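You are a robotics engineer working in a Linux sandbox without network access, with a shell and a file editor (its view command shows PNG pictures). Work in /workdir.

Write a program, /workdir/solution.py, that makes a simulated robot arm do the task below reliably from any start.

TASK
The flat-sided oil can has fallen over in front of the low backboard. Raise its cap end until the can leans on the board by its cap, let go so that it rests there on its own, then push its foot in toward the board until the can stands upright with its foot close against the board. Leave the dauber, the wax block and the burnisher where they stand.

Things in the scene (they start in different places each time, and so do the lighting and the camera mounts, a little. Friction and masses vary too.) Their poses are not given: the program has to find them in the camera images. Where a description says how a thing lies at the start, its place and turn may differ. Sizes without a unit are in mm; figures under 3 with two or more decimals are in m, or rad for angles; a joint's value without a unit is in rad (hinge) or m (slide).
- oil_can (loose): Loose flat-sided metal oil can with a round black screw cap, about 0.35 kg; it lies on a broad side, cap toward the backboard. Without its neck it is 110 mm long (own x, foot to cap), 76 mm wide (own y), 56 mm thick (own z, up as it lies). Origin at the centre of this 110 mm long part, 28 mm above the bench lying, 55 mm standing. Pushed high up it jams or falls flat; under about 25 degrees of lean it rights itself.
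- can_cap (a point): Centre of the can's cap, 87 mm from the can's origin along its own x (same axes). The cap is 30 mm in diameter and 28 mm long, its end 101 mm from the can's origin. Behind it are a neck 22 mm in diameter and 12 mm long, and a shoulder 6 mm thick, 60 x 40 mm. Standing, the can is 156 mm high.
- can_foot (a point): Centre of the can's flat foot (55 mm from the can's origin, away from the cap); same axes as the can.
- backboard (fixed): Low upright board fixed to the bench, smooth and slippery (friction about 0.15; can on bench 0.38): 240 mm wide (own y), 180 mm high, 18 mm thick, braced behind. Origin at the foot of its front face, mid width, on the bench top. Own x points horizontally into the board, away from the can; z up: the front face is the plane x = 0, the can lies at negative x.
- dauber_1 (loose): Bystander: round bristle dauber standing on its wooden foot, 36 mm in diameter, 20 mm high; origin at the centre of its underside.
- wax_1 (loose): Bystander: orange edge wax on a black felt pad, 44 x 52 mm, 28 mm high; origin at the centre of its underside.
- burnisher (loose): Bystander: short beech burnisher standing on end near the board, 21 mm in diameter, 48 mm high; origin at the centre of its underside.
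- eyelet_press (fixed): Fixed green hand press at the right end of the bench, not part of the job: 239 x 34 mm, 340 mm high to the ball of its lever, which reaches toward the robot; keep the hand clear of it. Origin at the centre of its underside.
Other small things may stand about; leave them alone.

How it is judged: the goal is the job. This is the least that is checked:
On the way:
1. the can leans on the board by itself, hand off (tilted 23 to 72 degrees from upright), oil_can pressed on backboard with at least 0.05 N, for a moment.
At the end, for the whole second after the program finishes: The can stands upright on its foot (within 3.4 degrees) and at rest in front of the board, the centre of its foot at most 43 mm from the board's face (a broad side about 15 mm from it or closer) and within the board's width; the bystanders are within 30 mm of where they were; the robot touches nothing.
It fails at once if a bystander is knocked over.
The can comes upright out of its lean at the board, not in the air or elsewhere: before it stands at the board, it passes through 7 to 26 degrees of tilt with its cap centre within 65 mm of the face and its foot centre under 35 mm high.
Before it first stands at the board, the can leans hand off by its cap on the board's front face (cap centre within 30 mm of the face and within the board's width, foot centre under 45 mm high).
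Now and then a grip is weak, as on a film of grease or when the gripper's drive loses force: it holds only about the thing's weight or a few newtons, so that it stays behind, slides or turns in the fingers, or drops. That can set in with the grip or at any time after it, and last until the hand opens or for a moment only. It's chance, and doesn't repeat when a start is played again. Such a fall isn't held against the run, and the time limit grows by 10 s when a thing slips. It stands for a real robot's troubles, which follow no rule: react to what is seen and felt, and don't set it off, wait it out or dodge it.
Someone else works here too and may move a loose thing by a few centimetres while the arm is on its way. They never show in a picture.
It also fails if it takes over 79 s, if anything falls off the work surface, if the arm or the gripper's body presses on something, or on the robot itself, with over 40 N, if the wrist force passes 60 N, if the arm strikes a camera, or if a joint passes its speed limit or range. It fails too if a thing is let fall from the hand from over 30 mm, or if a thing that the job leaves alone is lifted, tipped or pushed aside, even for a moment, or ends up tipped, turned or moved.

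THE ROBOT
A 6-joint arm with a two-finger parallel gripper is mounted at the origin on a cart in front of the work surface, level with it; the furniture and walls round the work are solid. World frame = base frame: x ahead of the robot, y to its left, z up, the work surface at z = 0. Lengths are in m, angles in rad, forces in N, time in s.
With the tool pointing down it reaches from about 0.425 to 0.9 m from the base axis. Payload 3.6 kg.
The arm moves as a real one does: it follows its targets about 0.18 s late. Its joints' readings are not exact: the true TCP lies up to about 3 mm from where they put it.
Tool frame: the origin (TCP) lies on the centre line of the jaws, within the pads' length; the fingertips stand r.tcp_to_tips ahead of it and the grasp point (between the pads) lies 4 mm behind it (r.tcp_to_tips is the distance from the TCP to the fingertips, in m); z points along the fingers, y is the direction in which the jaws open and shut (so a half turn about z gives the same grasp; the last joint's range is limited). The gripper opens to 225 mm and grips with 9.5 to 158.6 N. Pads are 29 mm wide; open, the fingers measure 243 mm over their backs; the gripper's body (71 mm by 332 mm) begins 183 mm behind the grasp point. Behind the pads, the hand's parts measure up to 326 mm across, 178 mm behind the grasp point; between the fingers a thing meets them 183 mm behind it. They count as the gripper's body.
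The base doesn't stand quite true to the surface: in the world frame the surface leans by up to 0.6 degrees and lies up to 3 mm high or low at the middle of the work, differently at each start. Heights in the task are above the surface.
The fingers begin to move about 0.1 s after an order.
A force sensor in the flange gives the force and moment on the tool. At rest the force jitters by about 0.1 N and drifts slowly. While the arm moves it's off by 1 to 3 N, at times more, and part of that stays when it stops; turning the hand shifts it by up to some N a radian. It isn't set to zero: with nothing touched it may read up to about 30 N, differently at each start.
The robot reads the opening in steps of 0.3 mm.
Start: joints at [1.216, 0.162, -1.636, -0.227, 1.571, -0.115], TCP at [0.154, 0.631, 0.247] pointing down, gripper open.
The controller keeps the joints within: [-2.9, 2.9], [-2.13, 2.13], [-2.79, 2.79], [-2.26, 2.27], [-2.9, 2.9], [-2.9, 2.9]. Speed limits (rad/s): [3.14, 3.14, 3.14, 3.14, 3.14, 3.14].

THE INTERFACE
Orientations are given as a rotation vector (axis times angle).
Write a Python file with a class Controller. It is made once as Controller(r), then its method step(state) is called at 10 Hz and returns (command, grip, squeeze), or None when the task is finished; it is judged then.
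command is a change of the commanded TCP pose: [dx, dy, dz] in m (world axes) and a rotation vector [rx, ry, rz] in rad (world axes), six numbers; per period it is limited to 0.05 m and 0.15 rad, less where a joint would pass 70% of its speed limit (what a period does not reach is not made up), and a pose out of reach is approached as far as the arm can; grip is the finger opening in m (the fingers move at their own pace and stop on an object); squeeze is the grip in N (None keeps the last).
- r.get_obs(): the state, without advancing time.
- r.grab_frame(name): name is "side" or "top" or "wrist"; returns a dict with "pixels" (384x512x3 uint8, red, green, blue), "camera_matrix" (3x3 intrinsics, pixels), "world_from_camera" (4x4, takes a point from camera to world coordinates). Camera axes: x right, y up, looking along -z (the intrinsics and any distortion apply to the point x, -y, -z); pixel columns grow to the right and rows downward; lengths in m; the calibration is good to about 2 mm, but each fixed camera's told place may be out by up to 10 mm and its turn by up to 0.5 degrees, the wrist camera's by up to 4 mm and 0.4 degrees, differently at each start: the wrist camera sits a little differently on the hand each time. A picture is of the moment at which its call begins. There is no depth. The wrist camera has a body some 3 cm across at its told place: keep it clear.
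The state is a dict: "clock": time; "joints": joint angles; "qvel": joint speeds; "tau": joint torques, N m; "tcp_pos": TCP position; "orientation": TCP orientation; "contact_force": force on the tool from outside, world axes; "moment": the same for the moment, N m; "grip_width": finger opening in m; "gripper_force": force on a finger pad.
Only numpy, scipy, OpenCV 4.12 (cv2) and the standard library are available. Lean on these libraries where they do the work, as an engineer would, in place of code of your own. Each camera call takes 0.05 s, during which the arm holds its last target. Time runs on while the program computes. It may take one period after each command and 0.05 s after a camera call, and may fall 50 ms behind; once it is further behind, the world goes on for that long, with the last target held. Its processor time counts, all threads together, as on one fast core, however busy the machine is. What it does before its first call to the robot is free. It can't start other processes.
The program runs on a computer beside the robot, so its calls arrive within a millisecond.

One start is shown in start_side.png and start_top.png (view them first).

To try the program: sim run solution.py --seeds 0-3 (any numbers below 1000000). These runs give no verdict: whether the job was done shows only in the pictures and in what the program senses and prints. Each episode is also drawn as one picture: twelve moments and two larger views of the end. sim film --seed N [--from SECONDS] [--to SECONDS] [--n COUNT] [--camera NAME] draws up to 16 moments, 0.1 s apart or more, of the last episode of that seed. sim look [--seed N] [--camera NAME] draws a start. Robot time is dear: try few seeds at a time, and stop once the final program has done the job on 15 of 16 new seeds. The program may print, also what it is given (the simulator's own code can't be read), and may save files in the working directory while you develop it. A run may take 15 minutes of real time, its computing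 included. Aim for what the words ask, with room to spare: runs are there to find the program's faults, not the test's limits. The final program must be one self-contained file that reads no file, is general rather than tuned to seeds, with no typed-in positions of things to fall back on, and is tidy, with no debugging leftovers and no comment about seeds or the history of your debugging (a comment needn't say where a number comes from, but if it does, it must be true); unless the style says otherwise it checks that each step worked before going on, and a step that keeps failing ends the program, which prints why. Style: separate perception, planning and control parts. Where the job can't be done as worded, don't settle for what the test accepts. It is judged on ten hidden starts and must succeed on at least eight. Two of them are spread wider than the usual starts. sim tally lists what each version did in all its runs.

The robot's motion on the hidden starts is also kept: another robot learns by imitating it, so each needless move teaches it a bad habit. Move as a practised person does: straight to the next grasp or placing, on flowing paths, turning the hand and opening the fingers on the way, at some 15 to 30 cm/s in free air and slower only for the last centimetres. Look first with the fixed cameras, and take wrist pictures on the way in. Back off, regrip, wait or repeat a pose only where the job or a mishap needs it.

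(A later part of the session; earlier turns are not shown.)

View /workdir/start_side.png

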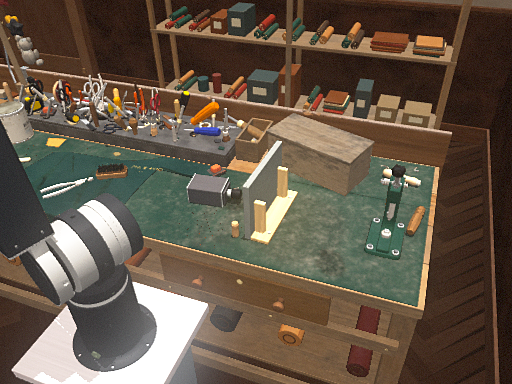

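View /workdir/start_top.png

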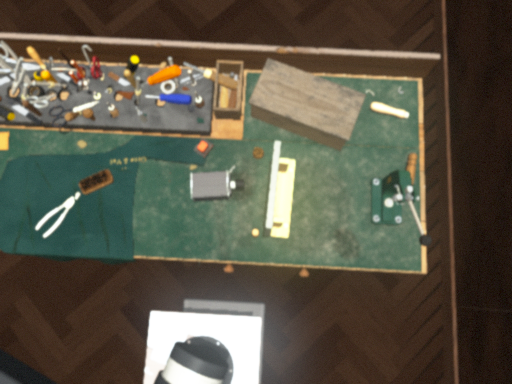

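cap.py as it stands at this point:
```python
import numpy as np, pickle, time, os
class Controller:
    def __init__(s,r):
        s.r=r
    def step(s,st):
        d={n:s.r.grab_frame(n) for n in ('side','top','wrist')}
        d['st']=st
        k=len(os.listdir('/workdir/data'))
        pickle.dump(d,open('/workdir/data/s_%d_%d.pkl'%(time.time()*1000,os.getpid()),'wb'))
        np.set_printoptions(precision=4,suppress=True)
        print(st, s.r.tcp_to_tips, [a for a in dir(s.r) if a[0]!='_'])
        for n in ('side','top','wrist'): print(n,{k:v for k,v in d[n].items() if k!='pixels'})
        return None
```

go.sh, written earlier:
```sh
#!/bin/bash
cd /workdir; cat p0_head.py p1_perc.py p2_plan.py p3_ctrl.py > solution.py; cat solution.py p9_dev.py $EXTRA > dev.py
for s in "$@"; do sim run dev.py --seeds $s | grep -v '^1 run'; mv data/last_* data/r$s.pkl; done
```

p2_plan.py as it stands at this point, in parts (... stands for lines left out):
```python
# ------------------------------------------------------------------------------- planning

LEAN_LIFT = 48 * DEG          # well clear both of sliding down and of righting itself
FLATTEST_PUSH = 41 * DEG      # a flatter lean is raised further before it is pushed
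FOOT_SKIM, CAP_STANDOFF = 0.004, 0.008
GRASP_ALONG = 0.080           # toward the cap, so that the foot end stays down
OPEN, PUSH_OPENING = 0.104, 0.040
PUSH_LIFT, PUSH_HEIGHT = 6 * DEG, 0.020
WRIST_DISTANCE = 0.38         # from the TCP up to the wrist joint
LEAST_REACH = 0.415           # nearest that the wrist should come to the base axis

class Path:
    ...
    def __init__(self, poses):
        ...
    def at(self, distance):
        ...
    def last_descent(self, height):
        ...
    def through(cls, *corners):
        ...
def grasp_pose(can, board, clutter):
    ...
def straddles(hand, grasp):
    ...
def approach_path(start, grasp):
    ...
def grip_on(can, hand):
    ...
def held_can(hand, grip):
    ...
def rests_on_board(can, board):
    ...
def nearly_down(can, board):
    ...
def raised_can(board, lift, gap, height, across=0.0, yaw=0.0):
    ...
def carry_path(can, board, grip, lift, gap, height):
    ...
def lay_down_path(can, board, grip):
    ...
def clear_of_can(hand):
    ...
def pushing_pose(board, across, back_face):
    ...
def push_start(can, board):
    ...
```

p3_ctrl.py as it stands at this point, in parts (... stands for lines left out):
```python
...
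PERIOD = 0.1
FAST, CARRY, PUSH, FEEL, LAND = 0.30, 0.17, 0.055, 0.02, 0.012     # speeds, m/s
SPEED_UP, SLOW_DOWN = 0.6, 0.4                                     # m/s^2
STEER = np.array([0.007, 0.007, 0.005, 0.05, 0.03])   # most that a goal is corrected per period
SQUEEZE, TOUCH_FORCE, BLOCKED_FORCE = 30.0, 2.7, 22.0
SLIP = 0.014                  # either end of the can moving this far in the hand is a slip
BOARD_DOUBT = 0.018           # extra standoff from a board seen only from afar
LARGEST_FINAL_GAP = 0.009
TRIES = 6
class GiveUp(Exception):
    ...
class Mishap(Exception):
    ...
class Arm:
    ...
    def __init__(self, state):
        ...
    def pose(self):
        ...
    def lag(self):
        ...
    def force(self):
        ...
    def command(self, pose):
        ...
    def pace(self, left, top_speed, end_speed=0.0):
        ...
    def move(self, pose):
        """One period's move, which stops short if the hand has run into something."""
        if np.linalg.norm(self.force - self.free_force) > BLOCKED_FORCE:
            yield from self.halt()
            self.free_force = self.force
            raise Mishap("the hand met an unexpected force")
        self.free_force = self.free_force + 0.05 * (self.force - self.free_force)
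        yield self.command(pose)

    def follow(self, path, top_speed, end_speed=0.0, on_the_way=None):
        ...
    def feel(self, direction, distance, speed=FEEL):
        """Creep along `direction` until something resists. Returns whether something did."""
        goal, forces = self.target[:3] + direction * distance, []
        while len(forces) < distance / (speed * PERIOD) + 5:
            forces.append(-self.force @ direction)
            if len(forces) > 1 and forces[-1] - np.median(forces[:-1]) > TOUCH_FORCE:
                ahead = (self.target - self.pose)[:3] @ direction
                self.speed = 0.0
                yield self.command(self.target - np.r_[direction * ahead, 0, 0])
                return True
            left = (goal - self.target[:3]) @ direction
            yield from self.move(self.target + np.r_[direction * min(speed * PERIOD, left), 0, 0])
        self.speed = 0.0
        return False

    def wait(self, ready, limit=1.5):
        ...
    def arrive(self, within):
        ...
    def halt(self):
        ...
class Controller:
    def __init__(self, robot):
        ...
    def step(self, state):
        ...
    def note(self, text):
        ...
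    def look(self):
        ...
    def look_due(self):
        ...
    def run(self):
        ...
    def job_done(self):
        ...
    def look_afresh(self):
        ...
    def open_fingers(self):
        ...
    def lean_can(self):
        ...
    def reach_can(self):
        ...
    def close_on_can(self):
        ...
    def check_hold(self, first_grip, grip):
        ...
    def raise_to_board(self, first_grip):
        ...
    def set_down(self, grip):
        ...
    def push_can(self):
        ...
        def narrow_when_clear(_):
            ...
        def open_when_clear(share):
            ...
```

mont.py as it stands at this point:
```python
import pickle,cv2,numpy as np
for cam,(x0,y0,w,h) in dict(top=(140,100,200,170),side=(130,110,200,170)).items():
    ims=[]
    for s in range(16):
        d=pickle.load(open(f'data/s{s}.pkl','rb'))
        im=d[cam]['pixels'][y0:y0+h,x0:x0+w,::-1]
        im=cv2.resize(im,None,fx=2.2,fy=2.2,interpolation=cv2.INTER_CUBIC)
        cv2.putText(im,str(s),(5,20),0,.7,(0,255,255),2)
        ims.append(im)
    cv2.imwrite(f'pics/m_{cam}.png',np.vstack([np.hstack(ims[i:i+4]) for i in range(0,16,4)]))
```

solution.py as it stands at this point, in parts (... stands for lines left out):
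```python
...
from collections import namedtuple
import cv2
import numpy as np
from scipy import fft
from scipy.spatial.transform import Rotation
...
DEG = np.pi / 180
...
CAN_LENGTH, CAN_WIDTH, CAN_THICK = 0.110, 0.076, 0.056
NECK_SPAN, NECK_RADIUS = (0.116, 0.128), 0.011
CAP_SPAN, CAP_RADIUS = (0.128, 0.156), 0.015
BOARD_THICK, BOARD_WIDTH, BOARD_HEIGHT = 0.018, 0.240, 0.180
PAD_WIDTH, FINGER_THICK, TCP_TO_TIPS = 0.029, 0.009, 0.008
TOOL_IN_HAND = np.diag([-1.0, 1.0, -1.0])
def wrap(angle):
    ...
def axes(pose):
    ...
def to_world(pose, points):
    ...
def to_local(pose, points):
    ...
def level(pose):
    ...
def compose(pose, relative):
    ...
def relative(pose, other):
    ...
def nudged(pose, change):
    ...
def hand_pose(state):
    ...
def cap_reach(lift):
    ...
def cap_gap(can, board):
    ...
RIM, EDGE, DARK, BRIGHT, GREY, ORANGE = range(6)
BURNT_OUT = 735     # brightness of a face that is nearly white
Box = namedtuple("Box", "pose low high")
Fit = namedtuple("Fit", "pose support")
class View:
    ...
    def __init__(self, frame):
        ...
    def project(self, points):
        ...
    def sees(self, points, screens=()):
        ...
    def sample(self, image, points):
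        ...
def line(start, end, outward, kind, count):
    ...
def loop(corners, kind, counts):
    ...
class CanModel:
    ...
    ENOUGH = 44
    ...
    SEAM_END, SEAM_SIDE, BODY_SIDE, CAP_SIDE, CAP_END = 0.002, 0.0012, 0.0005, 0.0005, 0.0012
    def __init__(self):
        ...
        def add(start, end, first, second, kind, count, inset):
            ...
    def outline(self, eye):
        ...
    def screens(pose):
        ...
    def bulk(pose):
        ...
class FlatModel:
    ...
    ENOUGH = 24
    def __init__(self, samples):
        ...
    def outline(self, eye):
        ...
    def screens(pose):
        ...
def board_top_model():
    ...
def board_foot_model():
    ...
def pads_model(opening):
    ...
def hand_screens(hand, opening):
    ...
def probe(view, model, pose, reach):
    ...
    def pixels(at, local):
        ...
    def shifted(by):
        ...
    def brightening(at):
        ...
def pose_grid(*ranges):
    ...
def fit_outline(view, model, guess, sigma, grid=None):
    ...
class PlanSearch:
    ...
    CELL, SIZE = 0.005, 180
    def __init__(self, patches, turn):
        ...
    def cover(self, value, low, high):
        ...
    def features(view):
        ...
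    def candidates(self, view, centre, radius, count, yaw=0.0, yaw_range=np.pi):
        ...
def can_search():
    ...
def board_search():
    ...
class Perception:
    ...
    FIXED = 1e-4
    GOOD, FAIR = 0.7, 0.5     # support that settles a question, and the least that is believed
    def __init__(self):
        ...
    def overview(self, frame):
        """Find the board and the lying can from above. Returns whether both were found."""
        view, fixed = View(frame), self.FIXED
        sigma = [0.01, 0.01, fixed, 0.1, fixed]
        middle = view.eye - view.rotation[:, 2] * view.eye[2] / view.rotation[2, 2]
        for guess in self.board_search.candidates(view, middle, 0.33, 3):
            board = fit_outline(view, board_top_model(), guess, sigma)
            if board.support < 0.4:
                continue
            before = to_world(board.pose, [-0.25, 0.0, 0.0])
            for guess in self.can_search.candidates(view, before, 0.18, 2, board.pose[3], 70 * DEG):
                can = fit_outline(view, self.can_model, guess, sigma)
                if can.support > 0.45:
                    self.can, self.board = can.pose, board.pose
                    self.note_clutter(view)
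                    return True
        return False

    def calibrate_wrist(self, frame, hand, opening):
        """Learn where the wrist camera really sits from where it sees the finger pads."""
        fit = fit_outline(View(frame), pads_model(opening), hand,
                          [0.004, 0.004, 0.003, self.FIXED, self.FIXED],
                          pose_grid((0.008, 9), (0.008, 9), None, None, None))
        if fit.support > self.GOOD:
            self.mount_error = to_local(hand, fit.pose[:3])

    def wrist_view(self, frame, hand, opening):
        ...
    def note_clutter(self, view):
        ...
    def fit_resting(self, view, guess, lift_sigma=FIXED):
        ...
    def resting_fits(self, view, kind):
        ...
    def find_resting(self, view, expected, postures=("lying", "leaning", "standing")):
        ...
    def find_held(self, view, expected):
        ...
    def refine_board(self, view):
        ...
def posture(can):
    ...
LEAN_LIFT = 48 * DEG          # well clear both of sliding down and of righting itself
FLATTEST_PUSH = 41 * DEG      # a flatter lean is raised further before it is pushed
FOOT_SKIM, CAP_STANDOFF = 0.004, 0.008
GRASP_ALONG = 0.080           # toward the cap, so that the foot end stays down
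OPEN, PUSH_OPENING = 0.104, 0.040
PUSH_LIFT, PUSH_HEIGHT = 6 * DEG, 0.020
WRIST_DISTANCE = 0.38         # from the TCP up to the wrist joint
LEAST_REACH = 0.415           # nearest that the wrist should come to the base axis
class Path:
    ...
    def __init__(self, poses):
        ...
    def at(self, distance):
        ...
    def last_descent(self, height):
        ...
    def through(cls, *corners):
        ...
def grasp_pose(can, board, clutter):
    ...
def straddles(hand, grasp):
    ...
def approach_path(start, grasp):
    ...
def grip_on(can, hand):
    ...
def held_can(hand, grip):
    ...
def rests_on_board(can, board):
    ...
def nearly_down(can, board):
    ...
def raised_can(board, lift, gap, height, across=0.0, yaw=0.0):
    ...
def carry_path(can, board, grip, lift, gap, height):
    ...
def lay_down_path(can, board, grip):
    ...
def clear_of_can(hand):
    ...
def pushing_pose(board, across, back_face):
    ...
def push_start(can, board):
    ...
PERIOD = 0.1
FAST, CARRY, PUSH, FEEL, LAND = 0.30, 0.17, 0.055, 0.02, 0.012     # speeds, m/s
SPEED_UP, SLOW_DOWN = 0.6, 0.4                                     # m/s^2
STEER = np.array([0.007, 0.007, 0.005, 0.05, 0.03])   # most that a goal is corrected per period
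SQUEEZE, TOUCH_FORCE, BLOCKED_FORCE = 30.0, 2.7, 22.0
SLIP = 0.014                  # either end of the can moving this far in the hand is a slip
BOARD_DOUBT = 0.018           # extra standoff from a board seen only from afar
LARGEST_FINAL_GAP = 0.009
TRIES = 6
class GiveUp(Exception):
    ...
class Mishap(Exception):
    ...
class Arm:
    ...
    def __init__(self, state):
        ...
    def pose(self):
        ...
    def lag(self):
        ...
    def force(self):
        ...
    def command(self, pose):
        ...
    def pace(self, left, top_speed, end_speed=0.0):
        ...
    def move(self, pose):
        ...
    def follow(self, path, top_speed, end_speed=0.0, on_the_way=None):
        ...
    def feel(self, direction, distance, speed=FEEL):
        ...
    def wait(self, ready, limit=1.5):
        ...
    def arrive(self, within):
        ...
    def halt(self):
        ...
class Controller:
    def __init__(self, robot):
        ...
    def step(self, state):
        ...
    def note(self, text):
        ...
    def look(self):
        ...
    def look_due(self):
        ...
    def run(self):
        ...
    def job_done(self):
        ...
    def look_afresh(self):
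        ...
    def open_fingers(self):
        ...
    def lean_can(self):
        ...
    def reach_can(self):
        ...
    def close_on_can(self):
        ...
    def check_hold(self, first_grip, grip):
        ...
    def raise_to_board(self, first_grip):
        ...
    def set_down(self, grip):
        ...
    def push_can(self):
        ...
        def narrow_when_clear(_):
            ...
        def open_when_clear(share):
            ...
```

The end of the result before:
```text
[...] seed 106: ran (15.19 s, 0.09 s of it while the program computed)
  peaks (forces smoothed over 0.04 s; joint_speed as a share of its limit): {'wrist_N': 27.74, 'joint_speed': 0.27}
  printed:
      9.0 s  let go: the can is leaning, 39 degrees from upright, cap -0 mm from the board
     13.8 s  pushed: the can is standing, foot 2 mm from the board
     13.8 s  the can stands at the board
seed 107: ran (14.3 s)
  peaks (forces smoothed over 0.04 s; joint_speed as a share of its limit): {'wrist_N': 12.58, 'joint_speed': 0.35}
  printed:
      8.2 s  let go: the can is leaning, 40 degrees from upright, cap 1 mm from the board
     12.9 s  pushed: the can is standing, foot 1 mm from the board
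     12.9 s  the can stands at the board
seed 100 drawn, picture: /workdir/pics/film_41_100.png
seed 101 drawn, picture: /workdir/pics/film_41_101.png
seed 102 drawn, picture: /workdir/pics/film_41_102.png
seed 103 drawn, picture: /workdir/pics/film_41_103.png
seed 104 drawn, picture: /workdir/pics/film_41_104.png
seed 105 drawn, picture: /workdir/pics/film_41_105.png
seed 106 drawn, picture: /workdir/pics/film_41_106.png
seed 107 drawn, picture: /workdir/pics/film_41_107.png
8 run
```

```bash
cd /workdir; ./go.sh 105; python3 show.py 105 sf 5.3 8.6 | cut -c1-160; wc -l p?_*.py; sed -n '85,430p' solution.py
```

```text
seed 105: ran (14.27 s, 0.12 s of it while the program computed)
  peaks (forces smoothed over 0.04 s; joint_speed as a share of its limit): {'wrist_N': 13.53, 'joint_speed': 0.27}
  printed:
      8.0 s  let go: the can is leaning, 38 degrees from upright, cap 3 mm from the board
     12.8 s  pushed: the can is standing, foot 2 mm from the board
     12.8 s  the can stands at the board
seed 105 drawn, picture: /workdir/pics/film_42_105.png
5.30 [-73.    0.2  83.6  -0.1  32.7] [-92.   -0.   81.   -0.4  27.4] F [-3.6 -2.8 -7.7] w75.9 g30 cpu0 lean_can/raise_to_board
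5.40 [-72.7   0.2  84.1  -0.2  33. ] [-83.6   0.7  83.2  -0.2  29.5] F [-2.5 -2.2 -7.4] w75.9 g30 cpu15 lean_can/raise_to_board
5.55 [-72.4   0.2  84.1  -0.2  33.2] [-75.7   0.2  84.2  -0.2  31.7] F [-2.5 -1.1 -7.3] w75.9 g30 cpu0 lean_can/raise_to_board
5.65 [-70.4   0.2  84.1  -0.2  33.2] [-73.7  -1.   83.7  -0.2  32.4] F [-3.8 -1.6 -8.2] w75.9 g30 cpu11 lean_can/raise_to_board/feel
5.80 [-68.4   0.2  84.1  -0.2  33.2] [-72.7  -0.5  84.   -0.2  32.9] F [-4.4 -1.5 -7.4] w75.9 g30 cpu0 lean_can/raise_to_board/feel
5.90 [-66.4   0.2  84.1  -0.2  33.2] [-72.   -0.4  84.2  -0.1  33. ] F [-3.2 -1.4 -7.3] w75.9 g30 cpu0 lean_can/raise_to_board/feel
6.00 [-64.4   0.2  84.1  -0.2  33.2] [-71.6  -0.3  84.3  -0.2  33.1] F [-3.7 -1.9 -7.6] w75.9 g30 cpu0 lean_can/raise_to_board/feel
6.10 [-62.4   0.2  84.1  -0.2  33.2] [-70.1   1.4  85.5  -0.2  33.1] F [-3.8 -1.6 -7.3] w75.9 g30 cpu0 lean_can/raise_to_board/feel
6.20 [-60.4   0.2  84.1  -0.2  33.2] [-67.8   3.2  86.6  -0.2  33.1] F [-3.6 -1.2 -6.2] w75.9 g30 cpu0 lean_can/raise_to_board/feel
6.30 [-58.4   0.2  84.1  -0.2  33.2] [-65.3   2.2  85.8  -0.2  33.1] F [-5.4 -1.4 -8.2] w75.9 g30 cpu0 lean_can/raise_to_board/feel
6.40 [-63.3   0.2  84.1  -0.2  33.2] [-63.3   1.5  85.1  -0.1  33. ] F [-13.5  -1.   -9.3] w75.9 g30 cpu0 lean_can/raise_to_board/feel
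6.50 [-63.3   0.2  82.9  -0.2  33.2] [-61.9   1.3  85.   -0.2  33. ] F [-10.5  -1.1  -8.7] w75.9 g30 cpu0 lean_can/raise_to_board/feel
6.60 [-63.3   0.2  81.7  -0.2  33.2] [-61.9   1.3  85.   -0.2  33. ] F [-10.9  -1.3  -7.3] w75.9 g30 cpu0 lean_can/raise_to_board/feel
6.70 [-63.3   0.2  80.5  -0.2  33.2] [-61.8   1.1  84.5  -0.1  33. ] F [-8.8 -0.7 -5.9] w75.9 g30 cpu0 lean_can/raise_to_board/feel
6.80 [-63.3   0.2  79.3  -0.2  33.2] [-61.7   0.7  83.3  -0.1  33.1] F [-9.7 -1.4 -6.3] w75.9 g30 cpu0 lean_can/raise_to_board/feel
6.90 [-63.3   0.2  78.1  -0.2  33.2] [-61.8   1.3  82.6  -0.2  33.1] F [-7.8 -1.3 -6.6] w75.9 g30 cpu0 lean_can/raise_to_board/feel
7.00 [-63.3   0.2  81.6  -0.2  33.2] [-61.8   1.4  81.6  -0.1  33.1] F [-7.1 -1.5 -1.3] w75.9 g30 cpu0 lean_can/raise_to_board/feel
7.10 [-63.3   0.2  81.6  -0.2  33.2] [-61.7   1.7  81.3  -0.1  33.1] F [-8.2 -6.2  7.1] w75.9 g30 cpu0 lean_can/open_fingers/wait
7.20 [-63.3   0.2  81.6  -0.2  33.2] [-61.8   1.7  81.3  -0.1  33.2] F [-7.3 -6.   6.6] w75.9 g30 cpu0 lean_can/open_fingers/wait
7.30 [-63.3   0.2  81.6  -0.2  33.2] [-61.8   1.7  81.3  -0.1  33.2] F [-3.  -0.4 -1.4] w84.2 g0 cpu0 lean_can/open_fingers/wait
7.40 [-66.6   0.2  86.6  -0.2  33.2] [-61.9   0.6  80.6  -0.2  33.2] F [-2.9 -1.5 -2.7] w97.2 g0 cpu0 lean_can/follow
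7.50 [-73.1   0.2  96.6  -0.2  33.2] [-62.3  -0.7  80.3  -0.2  33.2] F [-2.8 -0.7 -3.1] w103.0 g0 cpu0 lean_can/follow
7.60 [-82.4   0.2 110.9  -0.2  33.2] [-63.9  -3.2  82.1  -0.1  33.3] F [-2.1 -2.7 -5.2] w103.9 g0 cpu0 lean_can/follow
7.70 [-91.5   0.3 124.7  -0.2  33.2] [-68.4  -2.4  89.9  -0.1  33.4] F [-1.5 -1.1 -5.3] w103.9 g0 cpu0 lean_can/follow
7.80 [-98.    0.3 134.7  -0.2  33.2] [-75.   -1.7 101.2  -0.1  33.5] F [-3.  -1.9 -4.5] w103.9 g0 cpu0 lean_can/follow
7.90 [-98.8   0.3 136.   -0.2  33.2] [-83.3  -1.2 113.9  -0.1  33.5] F [-3.7  0.1 -3.5] w103.9 g0 cpu0 lean_can/follow
8.00 [-108.3    0.4  128.3   -0.2   30.2] [-90.6  -0.9 125.1  -0.1  33.5] F [-4.  -0.3 -1.4] w103.9 g0 cpu16 push_can/follow
8.15 [-118.4    0.4  120.1   -0.2   27.1] [-96.6  -0.9 132.3  -0.1  33.2] F [-1.8 -0.6 -2.7] w103.9 g0 cpu0 push_can/follow
8.25 [-128.5    0.5  111.9   -0.2   23.9] [-104.7   -1.6  129.9   -0.4   31.5] F [-3.4 -4.1 -7.2] w95.6 g0 cpu1 push_can/follow
8.35 [-138.6    0.6  103.6   -0.2   20.8] [-114.5    1.8  126.5   -0.3   28.9] F [-3.1 -0.9 -2.7] w82.8 g0 cpu0 push_can/follow
8.45 [-148.5    0.6   95.3   -0.2   17.6] [-124.1    1.9  119.    -0.3   26. ] F [-3.1 -1.4 -2.6] w69.2 g0 cpu1 push_can/follow
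8.55 [-158.     0.7   86.3   -0.2   14.5] [-134.     1.9  111.3   -0.3   22.9] F [-2.1 -0.6 -2.1] w56.0 g0 cpu0 push_can/follow
14 5.40 find_held [-119.3    0.9    5.5   -0.2   44.2] [-118.5   -0.3    4.9   -0.5   44.4] 0.80
14 5.40 refine_board [ 0.8 -0.   0.  -0.1  0. ] [ 0.1 -0.   0.  -0.2  0. ] 0.71
15 5.65 find_held [-105.    -0.9    3.9   -0.2   47.3] [-104.    -2.1    3.3   -0.4   47.6] 0.80
15 5.65 refine_board [ 0.1 -0.   0.  -0.2  0. ] [-0.6  0.  -0.  -0.1  0. ] 0.96
16 8.00 fit_resting [-91.5   1.8   0.9  -0.1  48.1] [-89.1   1.3  -0.1   0.8  51.8] 0.86
16 8.00 refine_board [-0.6  0.  -0.  -0.1  0. ] [-0.2  0.  -0.  -0.2  0. ] 0.97
   83 p0_head.py
  460 p1_perc.py
  140 p2_plan.py
  352 p3_ctrl.py
   31 p9_dev.py
 1066 total

# How an outline shows in a picture: a thin bright line, any change of colour, or the border
# of a dark, a bright, a grey or an orange part.
RIM, EDGE, DARK, BRIGHT, GREY, ORANGE = range(6)

BURNT_OUT = 735     # brightness of a face that is nearly white

Box = namedtuple("Box", "pose low high")
Fit = namedtuple("Fit", "pose support")


class View:
    """One picture, as brightness and greenness, with the camera that took it."""

    def __init__(self, frame):
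        self.rgb = cv2.GaussianBlur(frame["pixels"].astype(np.float32), (0, 0), 0.6)
        red, green, blue = cv2.split(self.rgb)
        total = red + green + blue + 30
        self.cues = cv2.merge([total, (green - red) / total])
        self.matrix = np.array(frame["camera_matrix"])
        self.rotation = np.array(frame["world_from_camera"])[:3, :3] * [1, -1, -1]
        self.eye = np.array(frame["world_from_camera"])[:3, 3]
        self.screens = []

    def project(self, points):
        image = (points - self.eye) @ self.rotation @ self.matrix.T
        return image[..., :2] / np.maximum(image[..., 2:], 1e-3)

    def sees(self, points, screens=()):
        """Which points lie in the picture with none of the screening boxes before them."""
        pixels = self.project(points)
        seen = np.all((pixels > 4) & (pixels < np.array(self.rgb.shape[1::-1]) - 5), axis=1)
        for box in [*self.screens, *screens]:
            eye = to_local(box.pose, self.eye)
            rays = to_local(box.pose, points) - eye + 1e-12
            a, b = (box.low - eye) / rays, (box.high - eye) / rays
            enter, leave = np.minimum(a, b).max(axis=1), np.maximum(a, b).min(axis=1)
            seen &= (enter > np.minimum(leave, 1.0)) | (leave < 0)
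        return seen

    def sample(self, image, points):
        pixels = self.project(points).astype(np.float32)
        return cv2.remap(image, pixels, None, cv2.INTER_LINEAR, borderMode=cv2.BORDER_REPLICATE)


# Outline models. An outline has one row per sample: point, tangent, outward direction, kind.

def line(start, end, outward, kind, count):
    start, end = np.array(start, float), np.array(end, float)
    points = start + np.outer((np.arange(count) + 0.5) / count, end - start)
    rest = np.r_[(end - start) / np.linalg.norm(end - start), outward, kind]
    return np.c_[points, np.tile(rest, (count, 1))]


def loop(corners, kind, counts):
    corners = np.array(corners, float)
    ends = np.roll(corners, -1, axis=0)
    return np.vstack([line(a, b, (a + b) / 2 - corners.mean(axis=0), kind, n)
                      for a, b, n in zip(corners, ends, counts) if n])


class CanModel:
    """The two bright seams, the body's long edges, and the outlines of the neck and the cap."""
    ENOUGH = 44
    # How far inside the nominal shape the edges show.
    SEAM_END, SEAM_SIDE, BODY_SIDE, CAP_SIDE, CAP_END = 0.002, 0.0012, 0.0005, 0.0005, 0.0012

    def __init__(self):
        x, y, z = (0.0, CAN_LENGTH), (-CAN_WIDTH / 2, CAN_WIDTH / 2), (0.0, CAN_THICK)
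        unit, sign = np.eye(3), (-1, 1)
        self.edges = []     # (samples, normals of the two faces that meet there, middle)

        def add(start, end, first, second, kind, count, inset):
            start, end = np.array(start), np.array(end)
            self.edges.append((line(start - inset, end - inset, first + second, kind, count),
                               np.array([first, second]), (start + end) / 2))

        for i in (0, 1):
            for j in (0, 1):
                end, side, broad = sign[i] * unit[0], sign[j] * unit[1], sign[j] * unit[2]
                add((x[i], y[0], z[j]), (x[i], y[1], z[j]), end, broad, RIM, 12,
                    self.SEAM_END * end + self.SEAM_SIDE * broad)
                add((x[i], y[j], z[0]), (x[i], y[j], z[1]), end, side, RIM, 7,
                    self.SEAM_END * end + self.SEAM_SIDE * side)
                side = sign[i] * unit[1]
                add((0.006, y[i], z[j]), (x[1] - 0.006, y[i], z[j]), side, broad, EDGE, 10,
                    self.BODY_SIDE * (side + broad))

    def outline(self, eye):
        parts = [samples for samples, normals, middle in self.edges
                 if np.max(normals @ (eye - middle)) > 0.15 * np.linalg.norm(eye - middle)]
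        toward = np.array([0.0, eye[1], eye[2] - CAN_THICK / 2])
        toward /= np.linalg.norm(toward)
        aside = np.cross([1.0, 0.0, 0.0], toward)
        cap = ((CAP_SPAN[0], CAP_SPAN[1] - self.CAP_END), CAP_RADIUS - self.CAP_SIDE, DARK, 5)
        for span, radius, kind, count in ((NECK_SPAN, NECK_RADIUS, BRIGHT, 2), cap):
            near, far = (np.array([x, 0.0, CAN_THICK / 2]) for x in span)
            parts += [line(near + radius * out, far + radius * out, out, kind, count)
                      for out in (aside, -aside)]
        arc = toward if eye[0] < CAP_SPAN[1] else -toward
        for angle in (-0.7, -0.35, 0.0, 0.35, 0.7):
            point = far + radius * (np.cos(angle) * arc + np.sin(angle) * aside)
            tangent = np.cos(angle) * aside - np.sin(angle) * arc
            parts.append(np.r_[point, tangent, 1.0, 0.0, 0.0, DARK])
        return np.vstack(parts)

    @staticmethod
    def screens(pose):
        """Boxes just inside the body and the cap, which hide the outline behind them."""
        middle = np.array([0.0, 0.0, CAN_THICK / 2])
        return [Box(pose, np.array([0.003, 0.003 - CAN_WIDTH / 2, 0.003]),
                    np.array([CAN_LENGTH, CAN_WIDTH / 2, CAN_THICK]) - 0.003),
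                Box(pose, middle + [CAP_SPAN[0] + 0.002, -0.01, -0.01],
                    middle + [CAP_SPAN[1] - 0.004, 0.01, 0.01])]

    @staticmethod
    def bulk(pose):
        """The body and the cap as boxes, a little oversize."""
        middle, cap = np.array([0.0, 0.0, CAN_THICK / 2]), np.array([0.0, CAP_RADIUS, CAP_RADIUS])
        boxes = [([0.0, -CAN_WIDTH / 2, 0.0], [CAN_LENGTH, CAN_WIDTH / 2, CAN_THICK]),
                 (middle - cap, middle + cap + [CAP_SPAN[1], 0.0, 0.0])]
        return [Box(pose, np.array(low) - 0.004, np.array(high) + 0.004) for low, high in boxes]


class FlatModel:
    """An outline that is the same from every side and does not hide itself."""
    ENOUGH = 24

    def __init__(self, samples):
        self.samples = samples

    def outline(self, eye):
        return self.samples

    @staticmethod
    def screens(pose):
        return []


def board_top_model():
    y, z = BOARD_WIDTH / 2, BOARD_HEIGHT
    return FlatModel(loop([(0, -y, z), (0, y, z), (BOARD_THICK, y, z), (BOARD_THICK, -y, z)],
                          BRIGHT, (24, 4, 24, 4)))


def board_foot_model():
    """The line along which the board's face meets the bench."""
    y = BOARD_WIDTH / 2 - 0.012
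    return FlatModel(line((0, -y, 0), (0, y, 0), (0, 0, -1), GREY, 80))


def pads_model(opening):
    """The tip and the far border of both pads' gripping faces, in the hand's axes."""
    x, low, high = 0.0135, -0.007, 0.101
    return FlatModel(np.vstack([
        loop([(x, y, low), (x, y, high), (-x, y, high), (-x, y, low)], ORANGE, (14, 0, 0, 8))
        for y in (-opening / 2, opening / 2)]))


def hand_screens(hand, opening):
    """The gripper's body and fingers as boxes, a little oversize."""
    inner, outer = opening / 2 - 0.002, opening / 2 + FINGER_THICK + 0.004
    boxes = [((-0.038, -0.17, 0.198), (0.038, 0.17, 0.26)),
             ((-0.018, inner, -0.011), (0.018, outer, 0.19)),
             ((-0.018, -outer, -0.011), (0.018, -inner, 0.19)),
             ((-0.036, inner, 0.180), (0.036, 0.17, 0.21)),
             ((-0.036, -0.17, 0.180), (0.036, -inner, 0.21))]
    return [Box(hand, np.array(low), np.array(high)) for low, high in boxes]


# Fitting an outline to a picture.

def probe(view, model, pose, reach):
    """Edge strength across each visible outline sample, in half pixels out to `reach` pixels.

    Returns the strengths (1 is a clear edge), their offsets, and the pixels by which each
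    sample moves across its edge for a unit change of the pose."""
    eye = to_local(pose, view.eye)
    outline = model.outline(eye)
    rays = outline[:, :3] - eye
    end_on = np.abs(np.sum(rays * outline[:, 3:6], axis=1)) > 0.92 * np.linalg.norm(rays, axis=1)
    outline = outline[~end_on & view.sees(to_world(pose, outline[:, :3]), model.screens(pose))]
    if len(outline) < 12:
        return None
    points, kinds, step = outline[:, :3], outline[:, 9:], 1e-4

    def pixels(at, local):
        return view.project(to_world(at, local))

    centres = pixels(pose, points)
    normals = (pixels(pose, points + step * outline[:, 3:6]) - centres)[:, ::-1] * [1, -1]
    outward = pixels(pose, points + step * outline[:, 6:9]) - centres
    normals *= np.where(np.sum(normals * outward, axis=1) < 0, -1, 1)[:, None]
    normals /= np.linalg.norm(normals, axis=1, keepdims=True) + 1e-12
    jacobian = np.stack([np.sum((pixels(nudged(pose, step * unit), points) - centres) * normals, 1)
                         for unit in np.eye(5)], axis=1) / step

    margin = 9
    across = np.arange(-2 * reach - margin, 2 * reach + margin + 1) / 2
    grid = (centres[:, None] + across[:, None] * normals[:, None]).astype(np.float32)
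    profile = cv2.remap(view.cues, grid, None, cv2.INTER_LINEAR, borderMode=cv2.BORDER_REPLICATE)

    def shifted(by):
        return profile[:, margin + by:len(across) - margin + by]

    def brightening(at):
        mean = (shifted(at + 5) + shifted(at - 5))[..., 0] / 2
        return (shifted(at + 2) - shifted(at - 2))[..., 0] / mean

    light, green = brightening(0), (shifted(2) - shifted(-2))[..., 1]
    inside, outside = shifted(-6), shifted(6)
    flanks = (np.maximum(inside, outside) + np.maximum(shifted(-9), shifted(9)))[..., 0] / 2
    ridge = 1 - flanks / shifted(0)[..., 0]
    # Beside a burnt-out face only the seam's outer flank shows.
    rim = np.where(inside[..., 0] > BURNT_OUT, -brightening(4) / 0.2, ridge / 0.06)
    # The rim of a shadow on the bench is also less green inside, but is much darker there.
    grey_on_green = (np.exp(-(inside[..., 1] / 0.07) ** 4)
                     * np.clip(0.3 + (outside - inside)[..., 1] / 0.03, 0, 1)
                     * np.clip((inside[..., 0] / outside[..., 0] - 0.65) / 0.2, 0, 1)
                     * np.hypot(light / 0.25, green / 0.02))
    strength = np.select(
        [kinds == RIM, kinds == EDGE, kinds == DARK, kinds == BRIGHT, kinds == GREY],
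        [rim, np.hypot(light / 0.35, green / 0.035),
         light / 0.2 + np.maximum(green, 0) / 0.04, -light / 0.2, grey_on_green],
        green / 0.06)
    return np.maximum(strength, 0), across[margin:-margin], jacobian


def pose_grid(*ranges):
    """All pose changes for (limit, count) of along, across, up, yaw and lift; None is fixed."""
    values = [np.linspace(-r[0], r[0], r[1]) if r else [0.0] for r in ranges]
    return np.stack(np.meshgrid(*values), axis=-1).reshape(-1, 5)


def fit_outline(view, model, guess, sigma, grid=None):
    """Pose near `guess` (trusted to `sigma`) at which the outline lies on the picture's edges.

    The support is the share of the visible outline that has an edge under it; an outline that
    is mostly hidden counts as `model.ENOUGH` samples long, so that a scrap of it proves little."""
    pose, sigma = np.array(guess, float), np.array(sigma)
    if grid is not None:
        probed = probe(view, model, pose, 36)
        if probed is None:
            return Fit(pose, 0.0)
        strength, offsets, jacobian = probed
        votes = cv2.GaussianBlur(np.minimum(strength, 1.5), (13, 1), 2.5)
        index = np.clip(np.rint(2 * (grid @ jacobian.T - offsets[0])), 0, len(offsets) - 1)
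        score = votes[np.arange(len(votes)), index.astype(int)].mean(axis=1)
        pose = nudged(pose, grid[np.argmax(score - 0.003 * np.sum((grid / sigma) ** 2, axis=1))])
    for reach in (5, 4, 3, 3):
        probed = probe(view, model, pose, reach)
        if probed is None:
            return Fit(pose, 0.0)
        strength, offsets, jacobian = probed
        rows = np.arange(len(strength))
        peak = np.argmax(strength * np.exp(-0.5 * (offsets / reach) ** 2), axis=1)
        near = np.abs(offsets - offsets[peak, None]) <= 1.5
        crest = near * np.maximum(strength - 0.6 * strength[rows, peak, None], 0) + 1e-9 * near
        found = crest @ offsets / crest.sum(axis=1)
        trust = np.minimum(strength[rows, peak], 1.0) ** 2
        so_far = np.r_[to_local(level(guess), pose[:3]), pose[3:] - guess[3:]]
        change = np.zeros(5)
        for scale in (reach, reach / 2, 0.8, 0.8):
            weight = trust / (1 + ((found - jacobian @ change) / scale) ** 2) ** 2
            change = np.linalg.solve(jacobian.T * weight @ jacobian + np.diag(sigma ** -2.0),
                                     jacobian.T * weight @ found - so_far / sigma ** 2)
        pose = nudged(pose, change)
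    on_edge = (np.abs(found - jacobian @ change) < 1.3) & (strength[rows, peak] > 0.6)
    return Fit(pose, on_edge.sum() / max(len(on_edge), model.ENOUGH))


# Finding things without a close guess.

class PlanSearch:
    """Finds a thing's place and heading by matching patches of colour in a plan view.

    A patch is (feature, height, weight, rectangles): the feature's mean over the rectangles
    (x0, x1, y0, y1 in the thing's axes), seen on the level plane at that height."""
    CELL, SIZE = 0.005, 180

    def __init__(self, patches, turn):
        self.layers = sorted({patch[:2] for patch in patches})
        self.yaws = np.arange(-np.pi, np.pi, turn)
        steps = (np.arange(self.SIZE) - self.SIZE // 2) * self.CELL
        self.cells = np.stack(np.meshgrid(steps, steps, [0.0], indexing="ij"), axis=-1)[:, :, 0]
        kernels = np.zeros((len(self.yaws), len(self.layers), self.SIZE, self.SIZE), np.float32)
        for i, yaw in enumerate(self.yaws):
            x, y, _ = np.moveaxis(to_local(np.array([0, 0, 0, yaw, 0]), self.cells), 2, 0)
            for feature, height, weight, rectangles in patches:
                mask = sum(self.cover(x, x0, x1) * self.cover(y, y0, y1)
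                           for x0, x1, y0, y1 in rectangles)
                kernels[i, self.layers.index((feature, height))] += weight * mask / mask.sum()
        self.spectra = np.conj(fft.rfft2(fft.ifftshift(kernels, axes=(2, 3))))

    def cover(self, value, low, high):
        return np.clip(np.minimum(value - low, high - value) / self.CELL + 0.5, 0, 1)

    @staticmethod
    def features(view):
        light, green = np.log(view.cues[..., 0]), view.cues[..., 1]
        red, _, blue = cv2.split(view.rgb)
        warmth = (red - blue) / (red + blue + 20)
        around = cv2.blur(light, (41, 41))
        return {"grey": np.exp(-(green / 0.035) ** 2 - (warmth / 0.14) ** 2),
                "light": np.clip(light - around, -0.8, 0.8),
                "wood": np.clip(warmth / 0.12, 0, 1) * np.clip((light - around) / 0.3, 0, 1)}

    def candidates(self, view, centre, radius, count, yaw=0.0, yaw_range=np.pi):
        """The best `count` distinct poses within `radius` of `centre`."""
        features = self.features(view)
        plans = np.stack([view.sample(features[feature], self.cells + centre + [0, 0, height])
                          for feature, height in self.layers])
        allowed = np.flatnonzero(np.abs(wrap(self.yaws - yaw)) <= yaw_range)
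        scores = fft.irfft2(np.einsum("alij,lij->aij", self.spectra[allowed], fft.rfft2(plans)))
        best = np.where(np.linalg.norm(self.cells, axis=2) < radius, scores.max(axis=0), -np.inf)
        poses = []
        for _ in range(count):
            i, j = np.unravel_index(np.argmax(best), best.shape)
            heading = yaw + wrap(self.yaws[allowed[np.argmax(scores[:, i, j])]] - yaw)
            poses.append(np.r_[self.cells[i, j] + centre, heading, 0.0])
            best[np.linalg.norm(self.cells - self.cells[i, j], axis=2) < 0.02] = -np.inf
        return poses


def can_search():
    y, top = CAN_WIDTH / 2, CAN_THICK
    body = [(0.0, CAN_LENGTH, -y, y)]
    around = [(-0.016, -0.004, -y, y), (0.0, 0.15, y + 0.004, y + 0.016),
              (0.0, 0.15, -y - 0.016, -y - 0.004)]
    return PlanSearch([("grey", top, 1.0, body), ("grey", top, -1.0, around),
                       ("light", top, 0.4, [(0.0, 0.005, -y, y), (0.105, 0.110, -y, y)]),
                       ("light", 0.036, 0.3, [(*NECK_SPAN, -0.008, 0.008)]),
                       ("light", 0.036, -0.6, [(0.132, 0.154, -0.011, 0.011)])], 7.5 * DEG)


def board_search():
    y, top = BOARD_WIDTH / 2, BOARD_HEIGHT
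    strip = [(0.002, BOARD_THICK - 0.002, -y, y)]
    beyond = [(-0.004, 0.022, y + 0.004, y + 0.03), (-0.004, 0.022, -y - 0.03, -y - 0.004)]
    front = [(-0.05, -0.02, -y, y)]
    return PlanSearch([("grey", top, 0.8, strip), ("grey", top, -0.4, front),
                       ("grey", top, -0.4, beyond), ("light", top, 1.0, strip),
                       ("light", top, -0.7, front), ("light", top, -0.3, beyond),
                       ("wood", 0.01, 0.8, [(0.035, 0.065, -0.1, 0.1)]),
                       ("wood", 0.01, -0.8, [(0.08, 0.11, -0.1, 0.1)])], 4 * DEG)
```

```bash
cd /workdir; python3 - <<'E'
def rep(f,*pairs):
    s=open(f).read()
    for a,b in pairs:
        assert a in s,a
        s=s.replace(a,b)
    open(f,'w').write(s)
rep('p2_plan.py',("FOOT_SKIM, CAP_STANDOFF = 0.004","FOOT_SKIM, CAP_STANDOFF = 0.005"))
rep('p3_ctrl.py',('''        if np.linalg.norm(self.force - self.free_force) > BLOCKED_FORCE:
            yield from self.halt()
            self.free_force = self.force
            raise Mishap("the hand met an unexpected force")
        self.free_force = self.free_force + 0.05 * (self.force - self.free_force)
''','''        load = self.force - self.free_force
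        if np.linalg.norm(load) > BLOCKED_FORCE and load @ (pose - self.target)[:3] <= 0:
            yield from self.halt()
            raise Mishap("the hand met an unexpected force")
        self.free_force = self.free_force + 0.05 * load
'''),
('''            if len(forces) > 1 and forces[-1] - np.median(forces[:-1]) > TOUCH_FORCE:
''','''            touch = len(forces) > 1 and forces[-1] - np.median(forces[:-1]) > TOUCH_FORCE
            if touch or np.linalg.norm(self.force - self.free_force) > BLOCKED_FORCE:
'''),
("            yield from self.move(self.target + np.r_[direction * min(speed","            yield self.command(self.target + np.r_[direction * min(speed"))
E
./go.sh
for s in $(seq 16 35); do sim run cap.py --seeds $s >/dev/null; mv data/s_* data/s$s.pkl; done
cat > t_ov.py <<'E'
import pickle,numpy as np,solution as S
np.set_printoptions(precision=3,suppress=True,linewidth=200)
P=S.Perception();rng=np.random.default_rng(0);bad=0;n=0
for s in range(36):
    d=pickle.load(open(f'data/s{s}.pkl','rb'));f=d['top'];ok=P.overview(f);b,c=P.board.copy(),P.can.copy()
    P.mount_error=np.zeros(3);P.calibrate_wrist(d['wrist'],S.hand_pose(d['st']),d['st']['grip_width'])
    if s>15:print(s,ok,b[[0,1,3]],S.relative(b,c)[[0,1,3]],P.mount_error*1e3)
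    for k in range(6):
        g=rng.uniform(.65,1.35)*rng.uniform(.93,1.07,3)
        ok=P.overview({**f,'pixels':np.clip(f['pixels']*g+rng.normal(0,3,f['pixels'].shape),0,255).astype(np.uint8)});n+=1
        e=max(np.abs(P.board-b)[:2].max(),np.abs(P.can-c)[:2].max())
        if not ok or e>.01: bad+=1;print('  BAD',s,g,ok,P.board-b,P.can-c)
print(bad,n)
E
python3 t_ov.py
```

```text
  BAD 1 [1.098 1.179 1.168] True [-0.022 -0.008 -0.    -0.     0.   ] [ 0.     0.    -0.    -0.002  0.   ]
  BAD 1 [1.113 1.216 1.216] True [-0.022 -0.008 -0.    -0.001  0.   ] [ 0.    -0.    -0.     0.001  0.   ]
  BAD 3 [0.986 0.88  0.933] False [ 0.     0.001 -0.     0.002  0.   ] [ 0.    -0.    -0.    -0.002 -0.   ]
  BAD 3 [1.176 1.04  1.099] True [ 0.     0.001 -0.     0.     0.   ] [-0.149 -0.118 -0.     1.473 -0.   ]
  BAD 4 [1.34  1.244 1.36 ] True [-0.314  0.093  0.    -1.433  0.   ] [-0.001 -0.001  0.    -0.    -0.   ]
  BAD 4 [1.28  1.338 1.381] False [-0.314  0.093  0.    -1.433  0.   ] [-0.001 -0.001  0.    -0.    -0.   ]
  BAD 5 [0.914 0.799 0.853] False [ 0. -0.  0.  0.  0.] [-0.  0. -0. -0. -0.]
  BAD 6 [1.283 1.23  1.3  ] False [ 0. -0. -0.  0. -0.] [-0.     0.    -0.    -0.001  0.   ]
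  BAD 6 [1.107 1.03  1.077] False [ 0. -0. -0.  0. -0.] [-0.     0.    -0.    -0.001  0.   ]
  BAD 6 [1.217 1.15  1.193] True [ 0.     0.    -0.    -0.002  0.   ] [ 0.014 -0.002 -0.    -0.104  0.   ]
  BAD 11 [1.194 1.048 1.109] False [-0.     0.     0.     0.001  0.   ] [ 0.001 -0.     0.    -0.006  0.   ]
  BAD 12 [1.378 1.348 1.376] True [-0.261  0.097 -0.     4.792 -0.   ] [-0.     0.    -0.     6.284  0.   ]
  BAD 13 [1.023 0.911 1.027] True [ 0.055 -0.002 -0.    -0.002 -0.   ] [ 0.001 -0.    -0.    -0.007 -0.   ]
16 True [ 0.514 -0.168 -1.562] [-0.241 -0.027  0.216] [1.981 0.639 2.624]
17 True [ 0.477 -0.086 -1.553] [-0.259 -0.008  0.073] [-2.37   0.475  2.296]
18 True [ 0.454 -0.063 -1.706] [-0.232  0.001  0.042] [2.109 1.333 2.73 ]
19 True [ 0.468 -0.025 -1.712] [-0.256  0.008  0.013] [ 0.222 -1.451  0.248]
20 True [ 0.498 -0.232 -1.461] [-0.249 -0.03   0.296] [0.454 1.151 1.774]
21 True [ 0.514 -0.227 -1.708] [-0.243  0.025 -0.229] [-1.254  2.212  1.267]
  BAD 21 [1.294 1.316 1.305] True [-0.3    0.195 -0.    -1.435  0.   ] [-0.001 -0.    -0.     0.004 -0.   ]
  BAD 21 [0.867 0.77  0.792] False [ 0.001  0.    -0.    -0.     0.   ] [-0.     0.    -0.     0.002 -0.   ]
22 True [ 0.469 -0.091 -1.398] [-0.248  0.004  0.193] [ 0.895  2.211 -0.833]
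23 True [ 0.512 -0.178 -1.703] [-0.24   0.021 -0.177] [0.999 1.537 3.513]
24 True [ 0.533 -0.162 -1.471] [-0.245  0.015 -0.237] [-3.926 -2.015 -0.018]
25 True [ 0.516 -0.186 -1.542] [-0.262 -0.021  0.187] [ 1.552 -1.346 -0.142]
26 True [ 0.544 -0.058 -1.367] [-0.234  0.012 -0.206] [ 2.953 -0.526  1.712]
27 True [ 0.48  -0.062 -1.572] [-0.232  0.02  -0.189] [-0.479  4.461 -1.107]
28 True [ 0.451 -0.04  -1.724] [-0.264 -0.017  0.263] [-2.749 -0.316 -1.017]
29 True [ 0.468 -0.178 -1.603] [-0.257 -0.013 -0.069] [1.941 1.821 1.671]
  BAD 29 [1.236 1.171 1.327] False [-0. -0.  0. -0.  0.] [0. 0. 0. 0. 0.]
  BAD 29 [1.084 0.973 1.065] False [-0. -0.  0. -0.  0.] [0. 0. 0. 0. 0.]
  BAD 29 [1.343 1.196 1.337] False [ 0. -0. -0. -0. -0.] [ 0.    -0.    -0.    -0.006  0.   ]
30 True [ 0.446 -0.149 -1.422] [-0.234  0.023 -0.224] [ 1.296  0.534 -1.199]
  BAD 30 [1.056 0.956 0.989] False [ 0.     0.001  0.    -0.002  0.   ] [ 0.    -0.     0.    -0.008  0.   ]
31 True [ 0.522 -0.158 -1.496] [-0.242 -0.002 -0.188] [-2.374  4.268  0.867]
  BAD 31 [1.213 1.094 1.217] False [ 0.  0. -0. -0.  0.] [-0.    -0.    -0.     0.004 -0.   ]
32 True [ 0.503 -0.212 -1.578] [-0.242  0.008  0.102] [-0.63  -0.237  2.329]
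33 True [ 0.475 -0.189 -1.617] [-0.244 -0.009  0.043] [-3.523  0.664 -0.667]
  BAD 33 [0.787 0.882 0.829] False [-0.  0.  0.  0.  0.] [ 0.001  0.    -0.    -0.008 -0.   ]
  BAD 33 [0.948 0.842 0.948] False [-0.  0.  0.  0.  0.] [ 0.001  0.    -0.    -0.008 -0.   ]
34 True [ 0.506 -0.056 -1.395] [-0.245 -0.004  0.236] [2.323 0.31  0.527]
  BAD 34 [0.712 0.648 0.671] True [ 0.021  0.004  0.    -0.001  0.   ] [ 0.     0.001 -0.    -0.013 -0.   ]
  BAD 34 [1.058 0.941 0.96 ] True [ 0.05   0.009  0.    -0.002  0.   ] [ 0.    -0.     0.    -0.003  0.   ]
35 True [ 0.515 -0.121 -1.229] [-0.263 -0.026  0.233] [ 2.029  1.921 -1.239]
24 216
```

```bash
cd /workdir; python3 - <<'E'
import pickle,numpy as np,solution as S
np.set_printoptions(precision=3,suppress=True,linewidth=200)
P=S.Perception();R=[]
for s in range(36):
    d=pickle.load(open(f'data/s{s}.pkl','rb'));f=d['top'];P.overview(f);v=S.View(f)
    px=f['pixels'].astype(float);m=np.median(px[150:250,128:384].reshape(-1,3),0)
    c=v.sample(v.rgb,S.to_world(P.can,[[.05,0,.056]])[None])[0,0];b=v.sample(v.rgb,S.to_world(P.board,[[.009,0,.18]])[None])[0,0]
    R.append(np.r_[m/m[1],m[1],c/c[1],c[1],(c/c[1])/(m/m[1]),b/b[1],b[1]])
R=np.array(R);print(R.mean(0));print(R.std(0));print(R.min(0));print(R.max(0))
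E
```

```text
[  0.85    1.      0.828 116.028   1.008   1.      0.974 164.01    1.187   1.      1.176   1.007   1.      0.965 246.621]
[ 0.029  0.     0.023  9.103  0.021  0.     0.036 15.541  0.043  0.     0.031  0.012  0.     0.025  7.017]
[  0.781   1.      0.782 101.      0.963   1.      0.905 134.821   1.111   1.      1.116   0.988   1.      0.884 216.866]
[  0.921   1.      0.879 132.      1.059   1.      1.041 193.187   1.315   1.      1.228   1.053   1.      1.    254.182]
```

```bash
cd /workdir; cp solution.py solution_prev.py; python3 - <<'E'
s=open('p1_perc.py').read()
a=s.index("        for guess in self.board_search.candidates(view, middle");b=s.index("    def calibrate_wrist")
s=s[:a]+'''        cans = [fit_outline(view, self.can_model, guess, sigma)
                for guess in self.can_search.candidates(view, middle + [0, 0.1, 0], 0.35, 4)]
        for can in sorted(cans, key=lambda fit: -fit.support):
            ahead = to_world(can.pose, [0.26, 0.0, 0.0])
            board = max((fit_outline(view, board_top_model(), guess, sigma) for guess in
                         self.board_search.candidates(view, ahead, 0.19, 2, can.pose[3], 55 * DEG)),
                        key=lambda fit: fit.support)
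            if can.support > self.FAIR and board.support > 0.4:
                self.can, self.board = can.pose, board.pose
                self.note_clutter(view)
                return True
        return False

'''+s[b:]
s=s.replace("middle + [0, 0.1, 0], 0.35","middle, 0.45").replace("CELL, SIZE = 0.005, 180","CELL, SIZE = 0.005, 216")
s=s.replace('''        return {"grey": np.exp(-(green / 0.035) ** 2 - (warmth / 0.14) ** 2),''','''        tint = np.maximum(green / 0.035, -green / 0.07)
        return {"grey": np.exp(-tint ** 2 - (warmth / 0.16) ** 2),''')
s=s.replace("Find the board and the lying can from above.","Find the lying can, and the board beyond its cap, from above.").replace(" Returns whether both were found."," True if both are found.")
open('p1_perc.py','w').write(s)
s=open('t_ov.py').read()
s=s.replace("    if s>15:print(s,ok,b[[0,1,3]],S.relative(b,c)[[0,1,3]],P.mount_error*1e3)","    t=time.process_time();P.overview(f);t=time.process_time()-t;Q.overview(f);print(s,ok,'%.3f'%t,S.relative(Q.board,b)[[0,1,3]],S.relative(Q.can,c)[[0,1,3]])").replace("P=S.Perception()","import time,solution_prev;Q=solution_prev.Perception();P=S.Perception()")
open('t_ov.py','w').write(s)
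E
./go.sh; python3 t_ov.py
```

```text
0 True 0.091 [ 0. -0.  0.] [-0.     0.001 -0.006]
  BAD 0 [1.007 1.131 1.119] False [-0. -0. -0.  0. -0.] [ 0.  0. -0.  0. -0.]
1 True 0.083 [0. 0. 0.] [-0.     0.001 -0.007]
2 True 0.090 [ 0.  0. -0.] [ 0.    -0.003  0.022]
3 True 0.084 [-0.     0.    -0.001] [-0.    -0.007  0.05 ]
  BAD 3 [0.986 0.88  0.933] False [ 0.     0.001 -0.     0.002  0.   ] [ 0.007 -0.001 -0.    -0.051 -0.   ]
  BAD 3 [1.176 1.04  1.099] False [ 0.     0.001 -0.     0.002  0.   ] [ 0.007 -0.001 -0.    -0.051 -0.   ]
4 True 0.077 [-0. -0.  0.] [ 0.    -0.008  0.069]
  BAD 4 [1.216 1.363 1.212] False [ 0.  0. -0. -0. -0.] [ 0.001 -0.    -0.    -0.008 -0.   ]
5 True 0.079 [ 0. -0.  0.] [-0.  0. -0.]
  BAD 5 [1.137 1.041 1.057] False [0. 0. 0. 0. 0.] [0. 0. 0. 0. 0.]
  BAD 5 [0.914 0.799 0.853] False [ 0.    -0.    -0.     0.001  0.   ] [-0.  0. -0. -0. -0.]
6 True 0.078 [-0.  0. -0.] [ 0.     0.001 -0.006]
  BAD 6 [1.283 1.23  1.3  ] False [-0. -0.  0.  0. -0.] [-0.001  0.    -0.     0.004 -0.   ]
  BAD 6 [1.107 1.03  1.077] False [-0. -0.  0.  0. -0.] [-0.001  0.    -0.     0.004 -0.   ]
  BAD 6 [1.217 1.15  1.193] False [-0.  0. -0. -0. -0.] [-0.     0.    -0.     0.002 -0.   ]
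7 True 0.080 [ 0. -0. -0.] [ 0.  0. -0.]
  BAD 7 [1.102 1.265 1.206] False [0. 0. 0. 0. 0.] [0. 0. 0. 0. 0.]
8 True 0.084 [ 0. -0. -0.] [ 0.    -0.     0.001]
  BAD 8 [1.232 1.099 1.149] False [ 0.  0. -0.  0. -0.] [ 0.     0.    -0.    -0.005 -0.   ]
9 True 0.083 [-0.  0.  0.] [ 0.     0.001 -0.016]
10 True 0.086 [0. 0. 0.] [-0.     0.001 -0.005]
11 True 0.087 [-0.  0. -0.] [ 0.     0.001 -0.008]
  BAD 11 [1.194 1.048 1.109] False [-0.     0.     0.     0.001  0.   ] [ 0.    -0.     0.     0.001  0.   ]
12 True 0.090 [-0. -0. -0.] [ 0.    -0.003  0.02 ]
13 True 0.085 [-0. -0. -0.] [ 0.    -0.001  0.011]
14 True 0.088 [-0. -0.  0.] [ 0.    -0.001  0.011]
15 True 0.097 [0. 0. 0.] [ 0.    -0.     0.001]
16 True 0.080 [ 0. -0. -0.] [ 0.    -0.     0.004]
17 True 0.082 [ 0. -0.  0.] [ 0.  0. -0.]
18 True 0.085 [-0.  0.  0.] [ 0.001 -0.008  0.06 ]
19 True 0.095 [-0. -0.  0.] [ 0.    -0.008  0.058]
20 True 0.079 [0. 0. 0.] [-0.    -0.     0.001]
21 True 0.098 [ 0.  0. -0.] [ 0.    -0.     0.001]
  BAD 21 [0.867 0.77  0.792] False [0. 0. 0. 0. 0.] [ 0.     0.    -0.     0.001 -0.   ]
22 True 0.091 [-0. -0.  0.] [-0.     0.001 -0.007]
23 True 0.081 [-0. -0. -0.] [ 0.    -0.     0.002]
24 True 0.083 [ 0. -0.  0.] [-0.     0.    -0.001]
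25 True 0.080 [-0.  0.  0.] [ 0.     0.    -0.007]
26 True 0.078 [-0.  0.  0.] [ 0. -0. -0.]
27 True 0.092 [ 0. -0. -0.] [ 0.    -0.001  0.008]
28 True 0.078 [-0.  0.  0.] [-0. -0.  0.]
29 True 0.083 [-0.  0.  0.] [-0.    -0.005  0.04 ]
  BAD 29 [1.084 0.973 1.065] False [0.    0.001 0.    0.003 0.   ] [ 0.004 -0.001 -0.    -0.031  0.   ]
  BAD 29 [1.343 1.196 1.337] False [-0. -0. -0.  0. -0.] [ 0.004 -0.001 -0.    -0.031 -0.   ]
30 True 0.088 [ 0.     0.001 -0.   ] [-0.     0.    -0.001]
  BAD 30 [1.208 1.265 1.34 ] True [-0.013 -0.001  0.    -0.     0.   ] [ 0.     0.    -0.    -0.003  0.   ]
31 True 0.089 [ 0. -0.  0.] [-0.     0.    -0.001]
  BAD 31 [1.213 1.094 1.217] False [-0.     0.    -0.    -0.001  0.   ] [-0.    -0.    -0.     0.006 -0.   ]
32 True 0.082 [-0. -0. -0.] [ 0.     0.    -0.001]
  BAD 32 [1.322 1.276 1.394] True [-0.02   0.001 -0.     0.004  0.   ] [-0.001 -0.     0.     0.008 -0.   ]
33 True 0.081 [0. 0. 0.] [ 0.  0. -0.]
34 True 0.084 [ 0. -0.  0.] [-0.     0.001 -0.009]
  BAD 34 [1.058 0.941 0.96 ] False [-0.  0.  0. -0.  0.] [ 0.     0.    -0.    -0.002  0.   ]
35 True 0.084 [-0.  0. -0.] [ 0.    -0.001  0.006]
19 216
```

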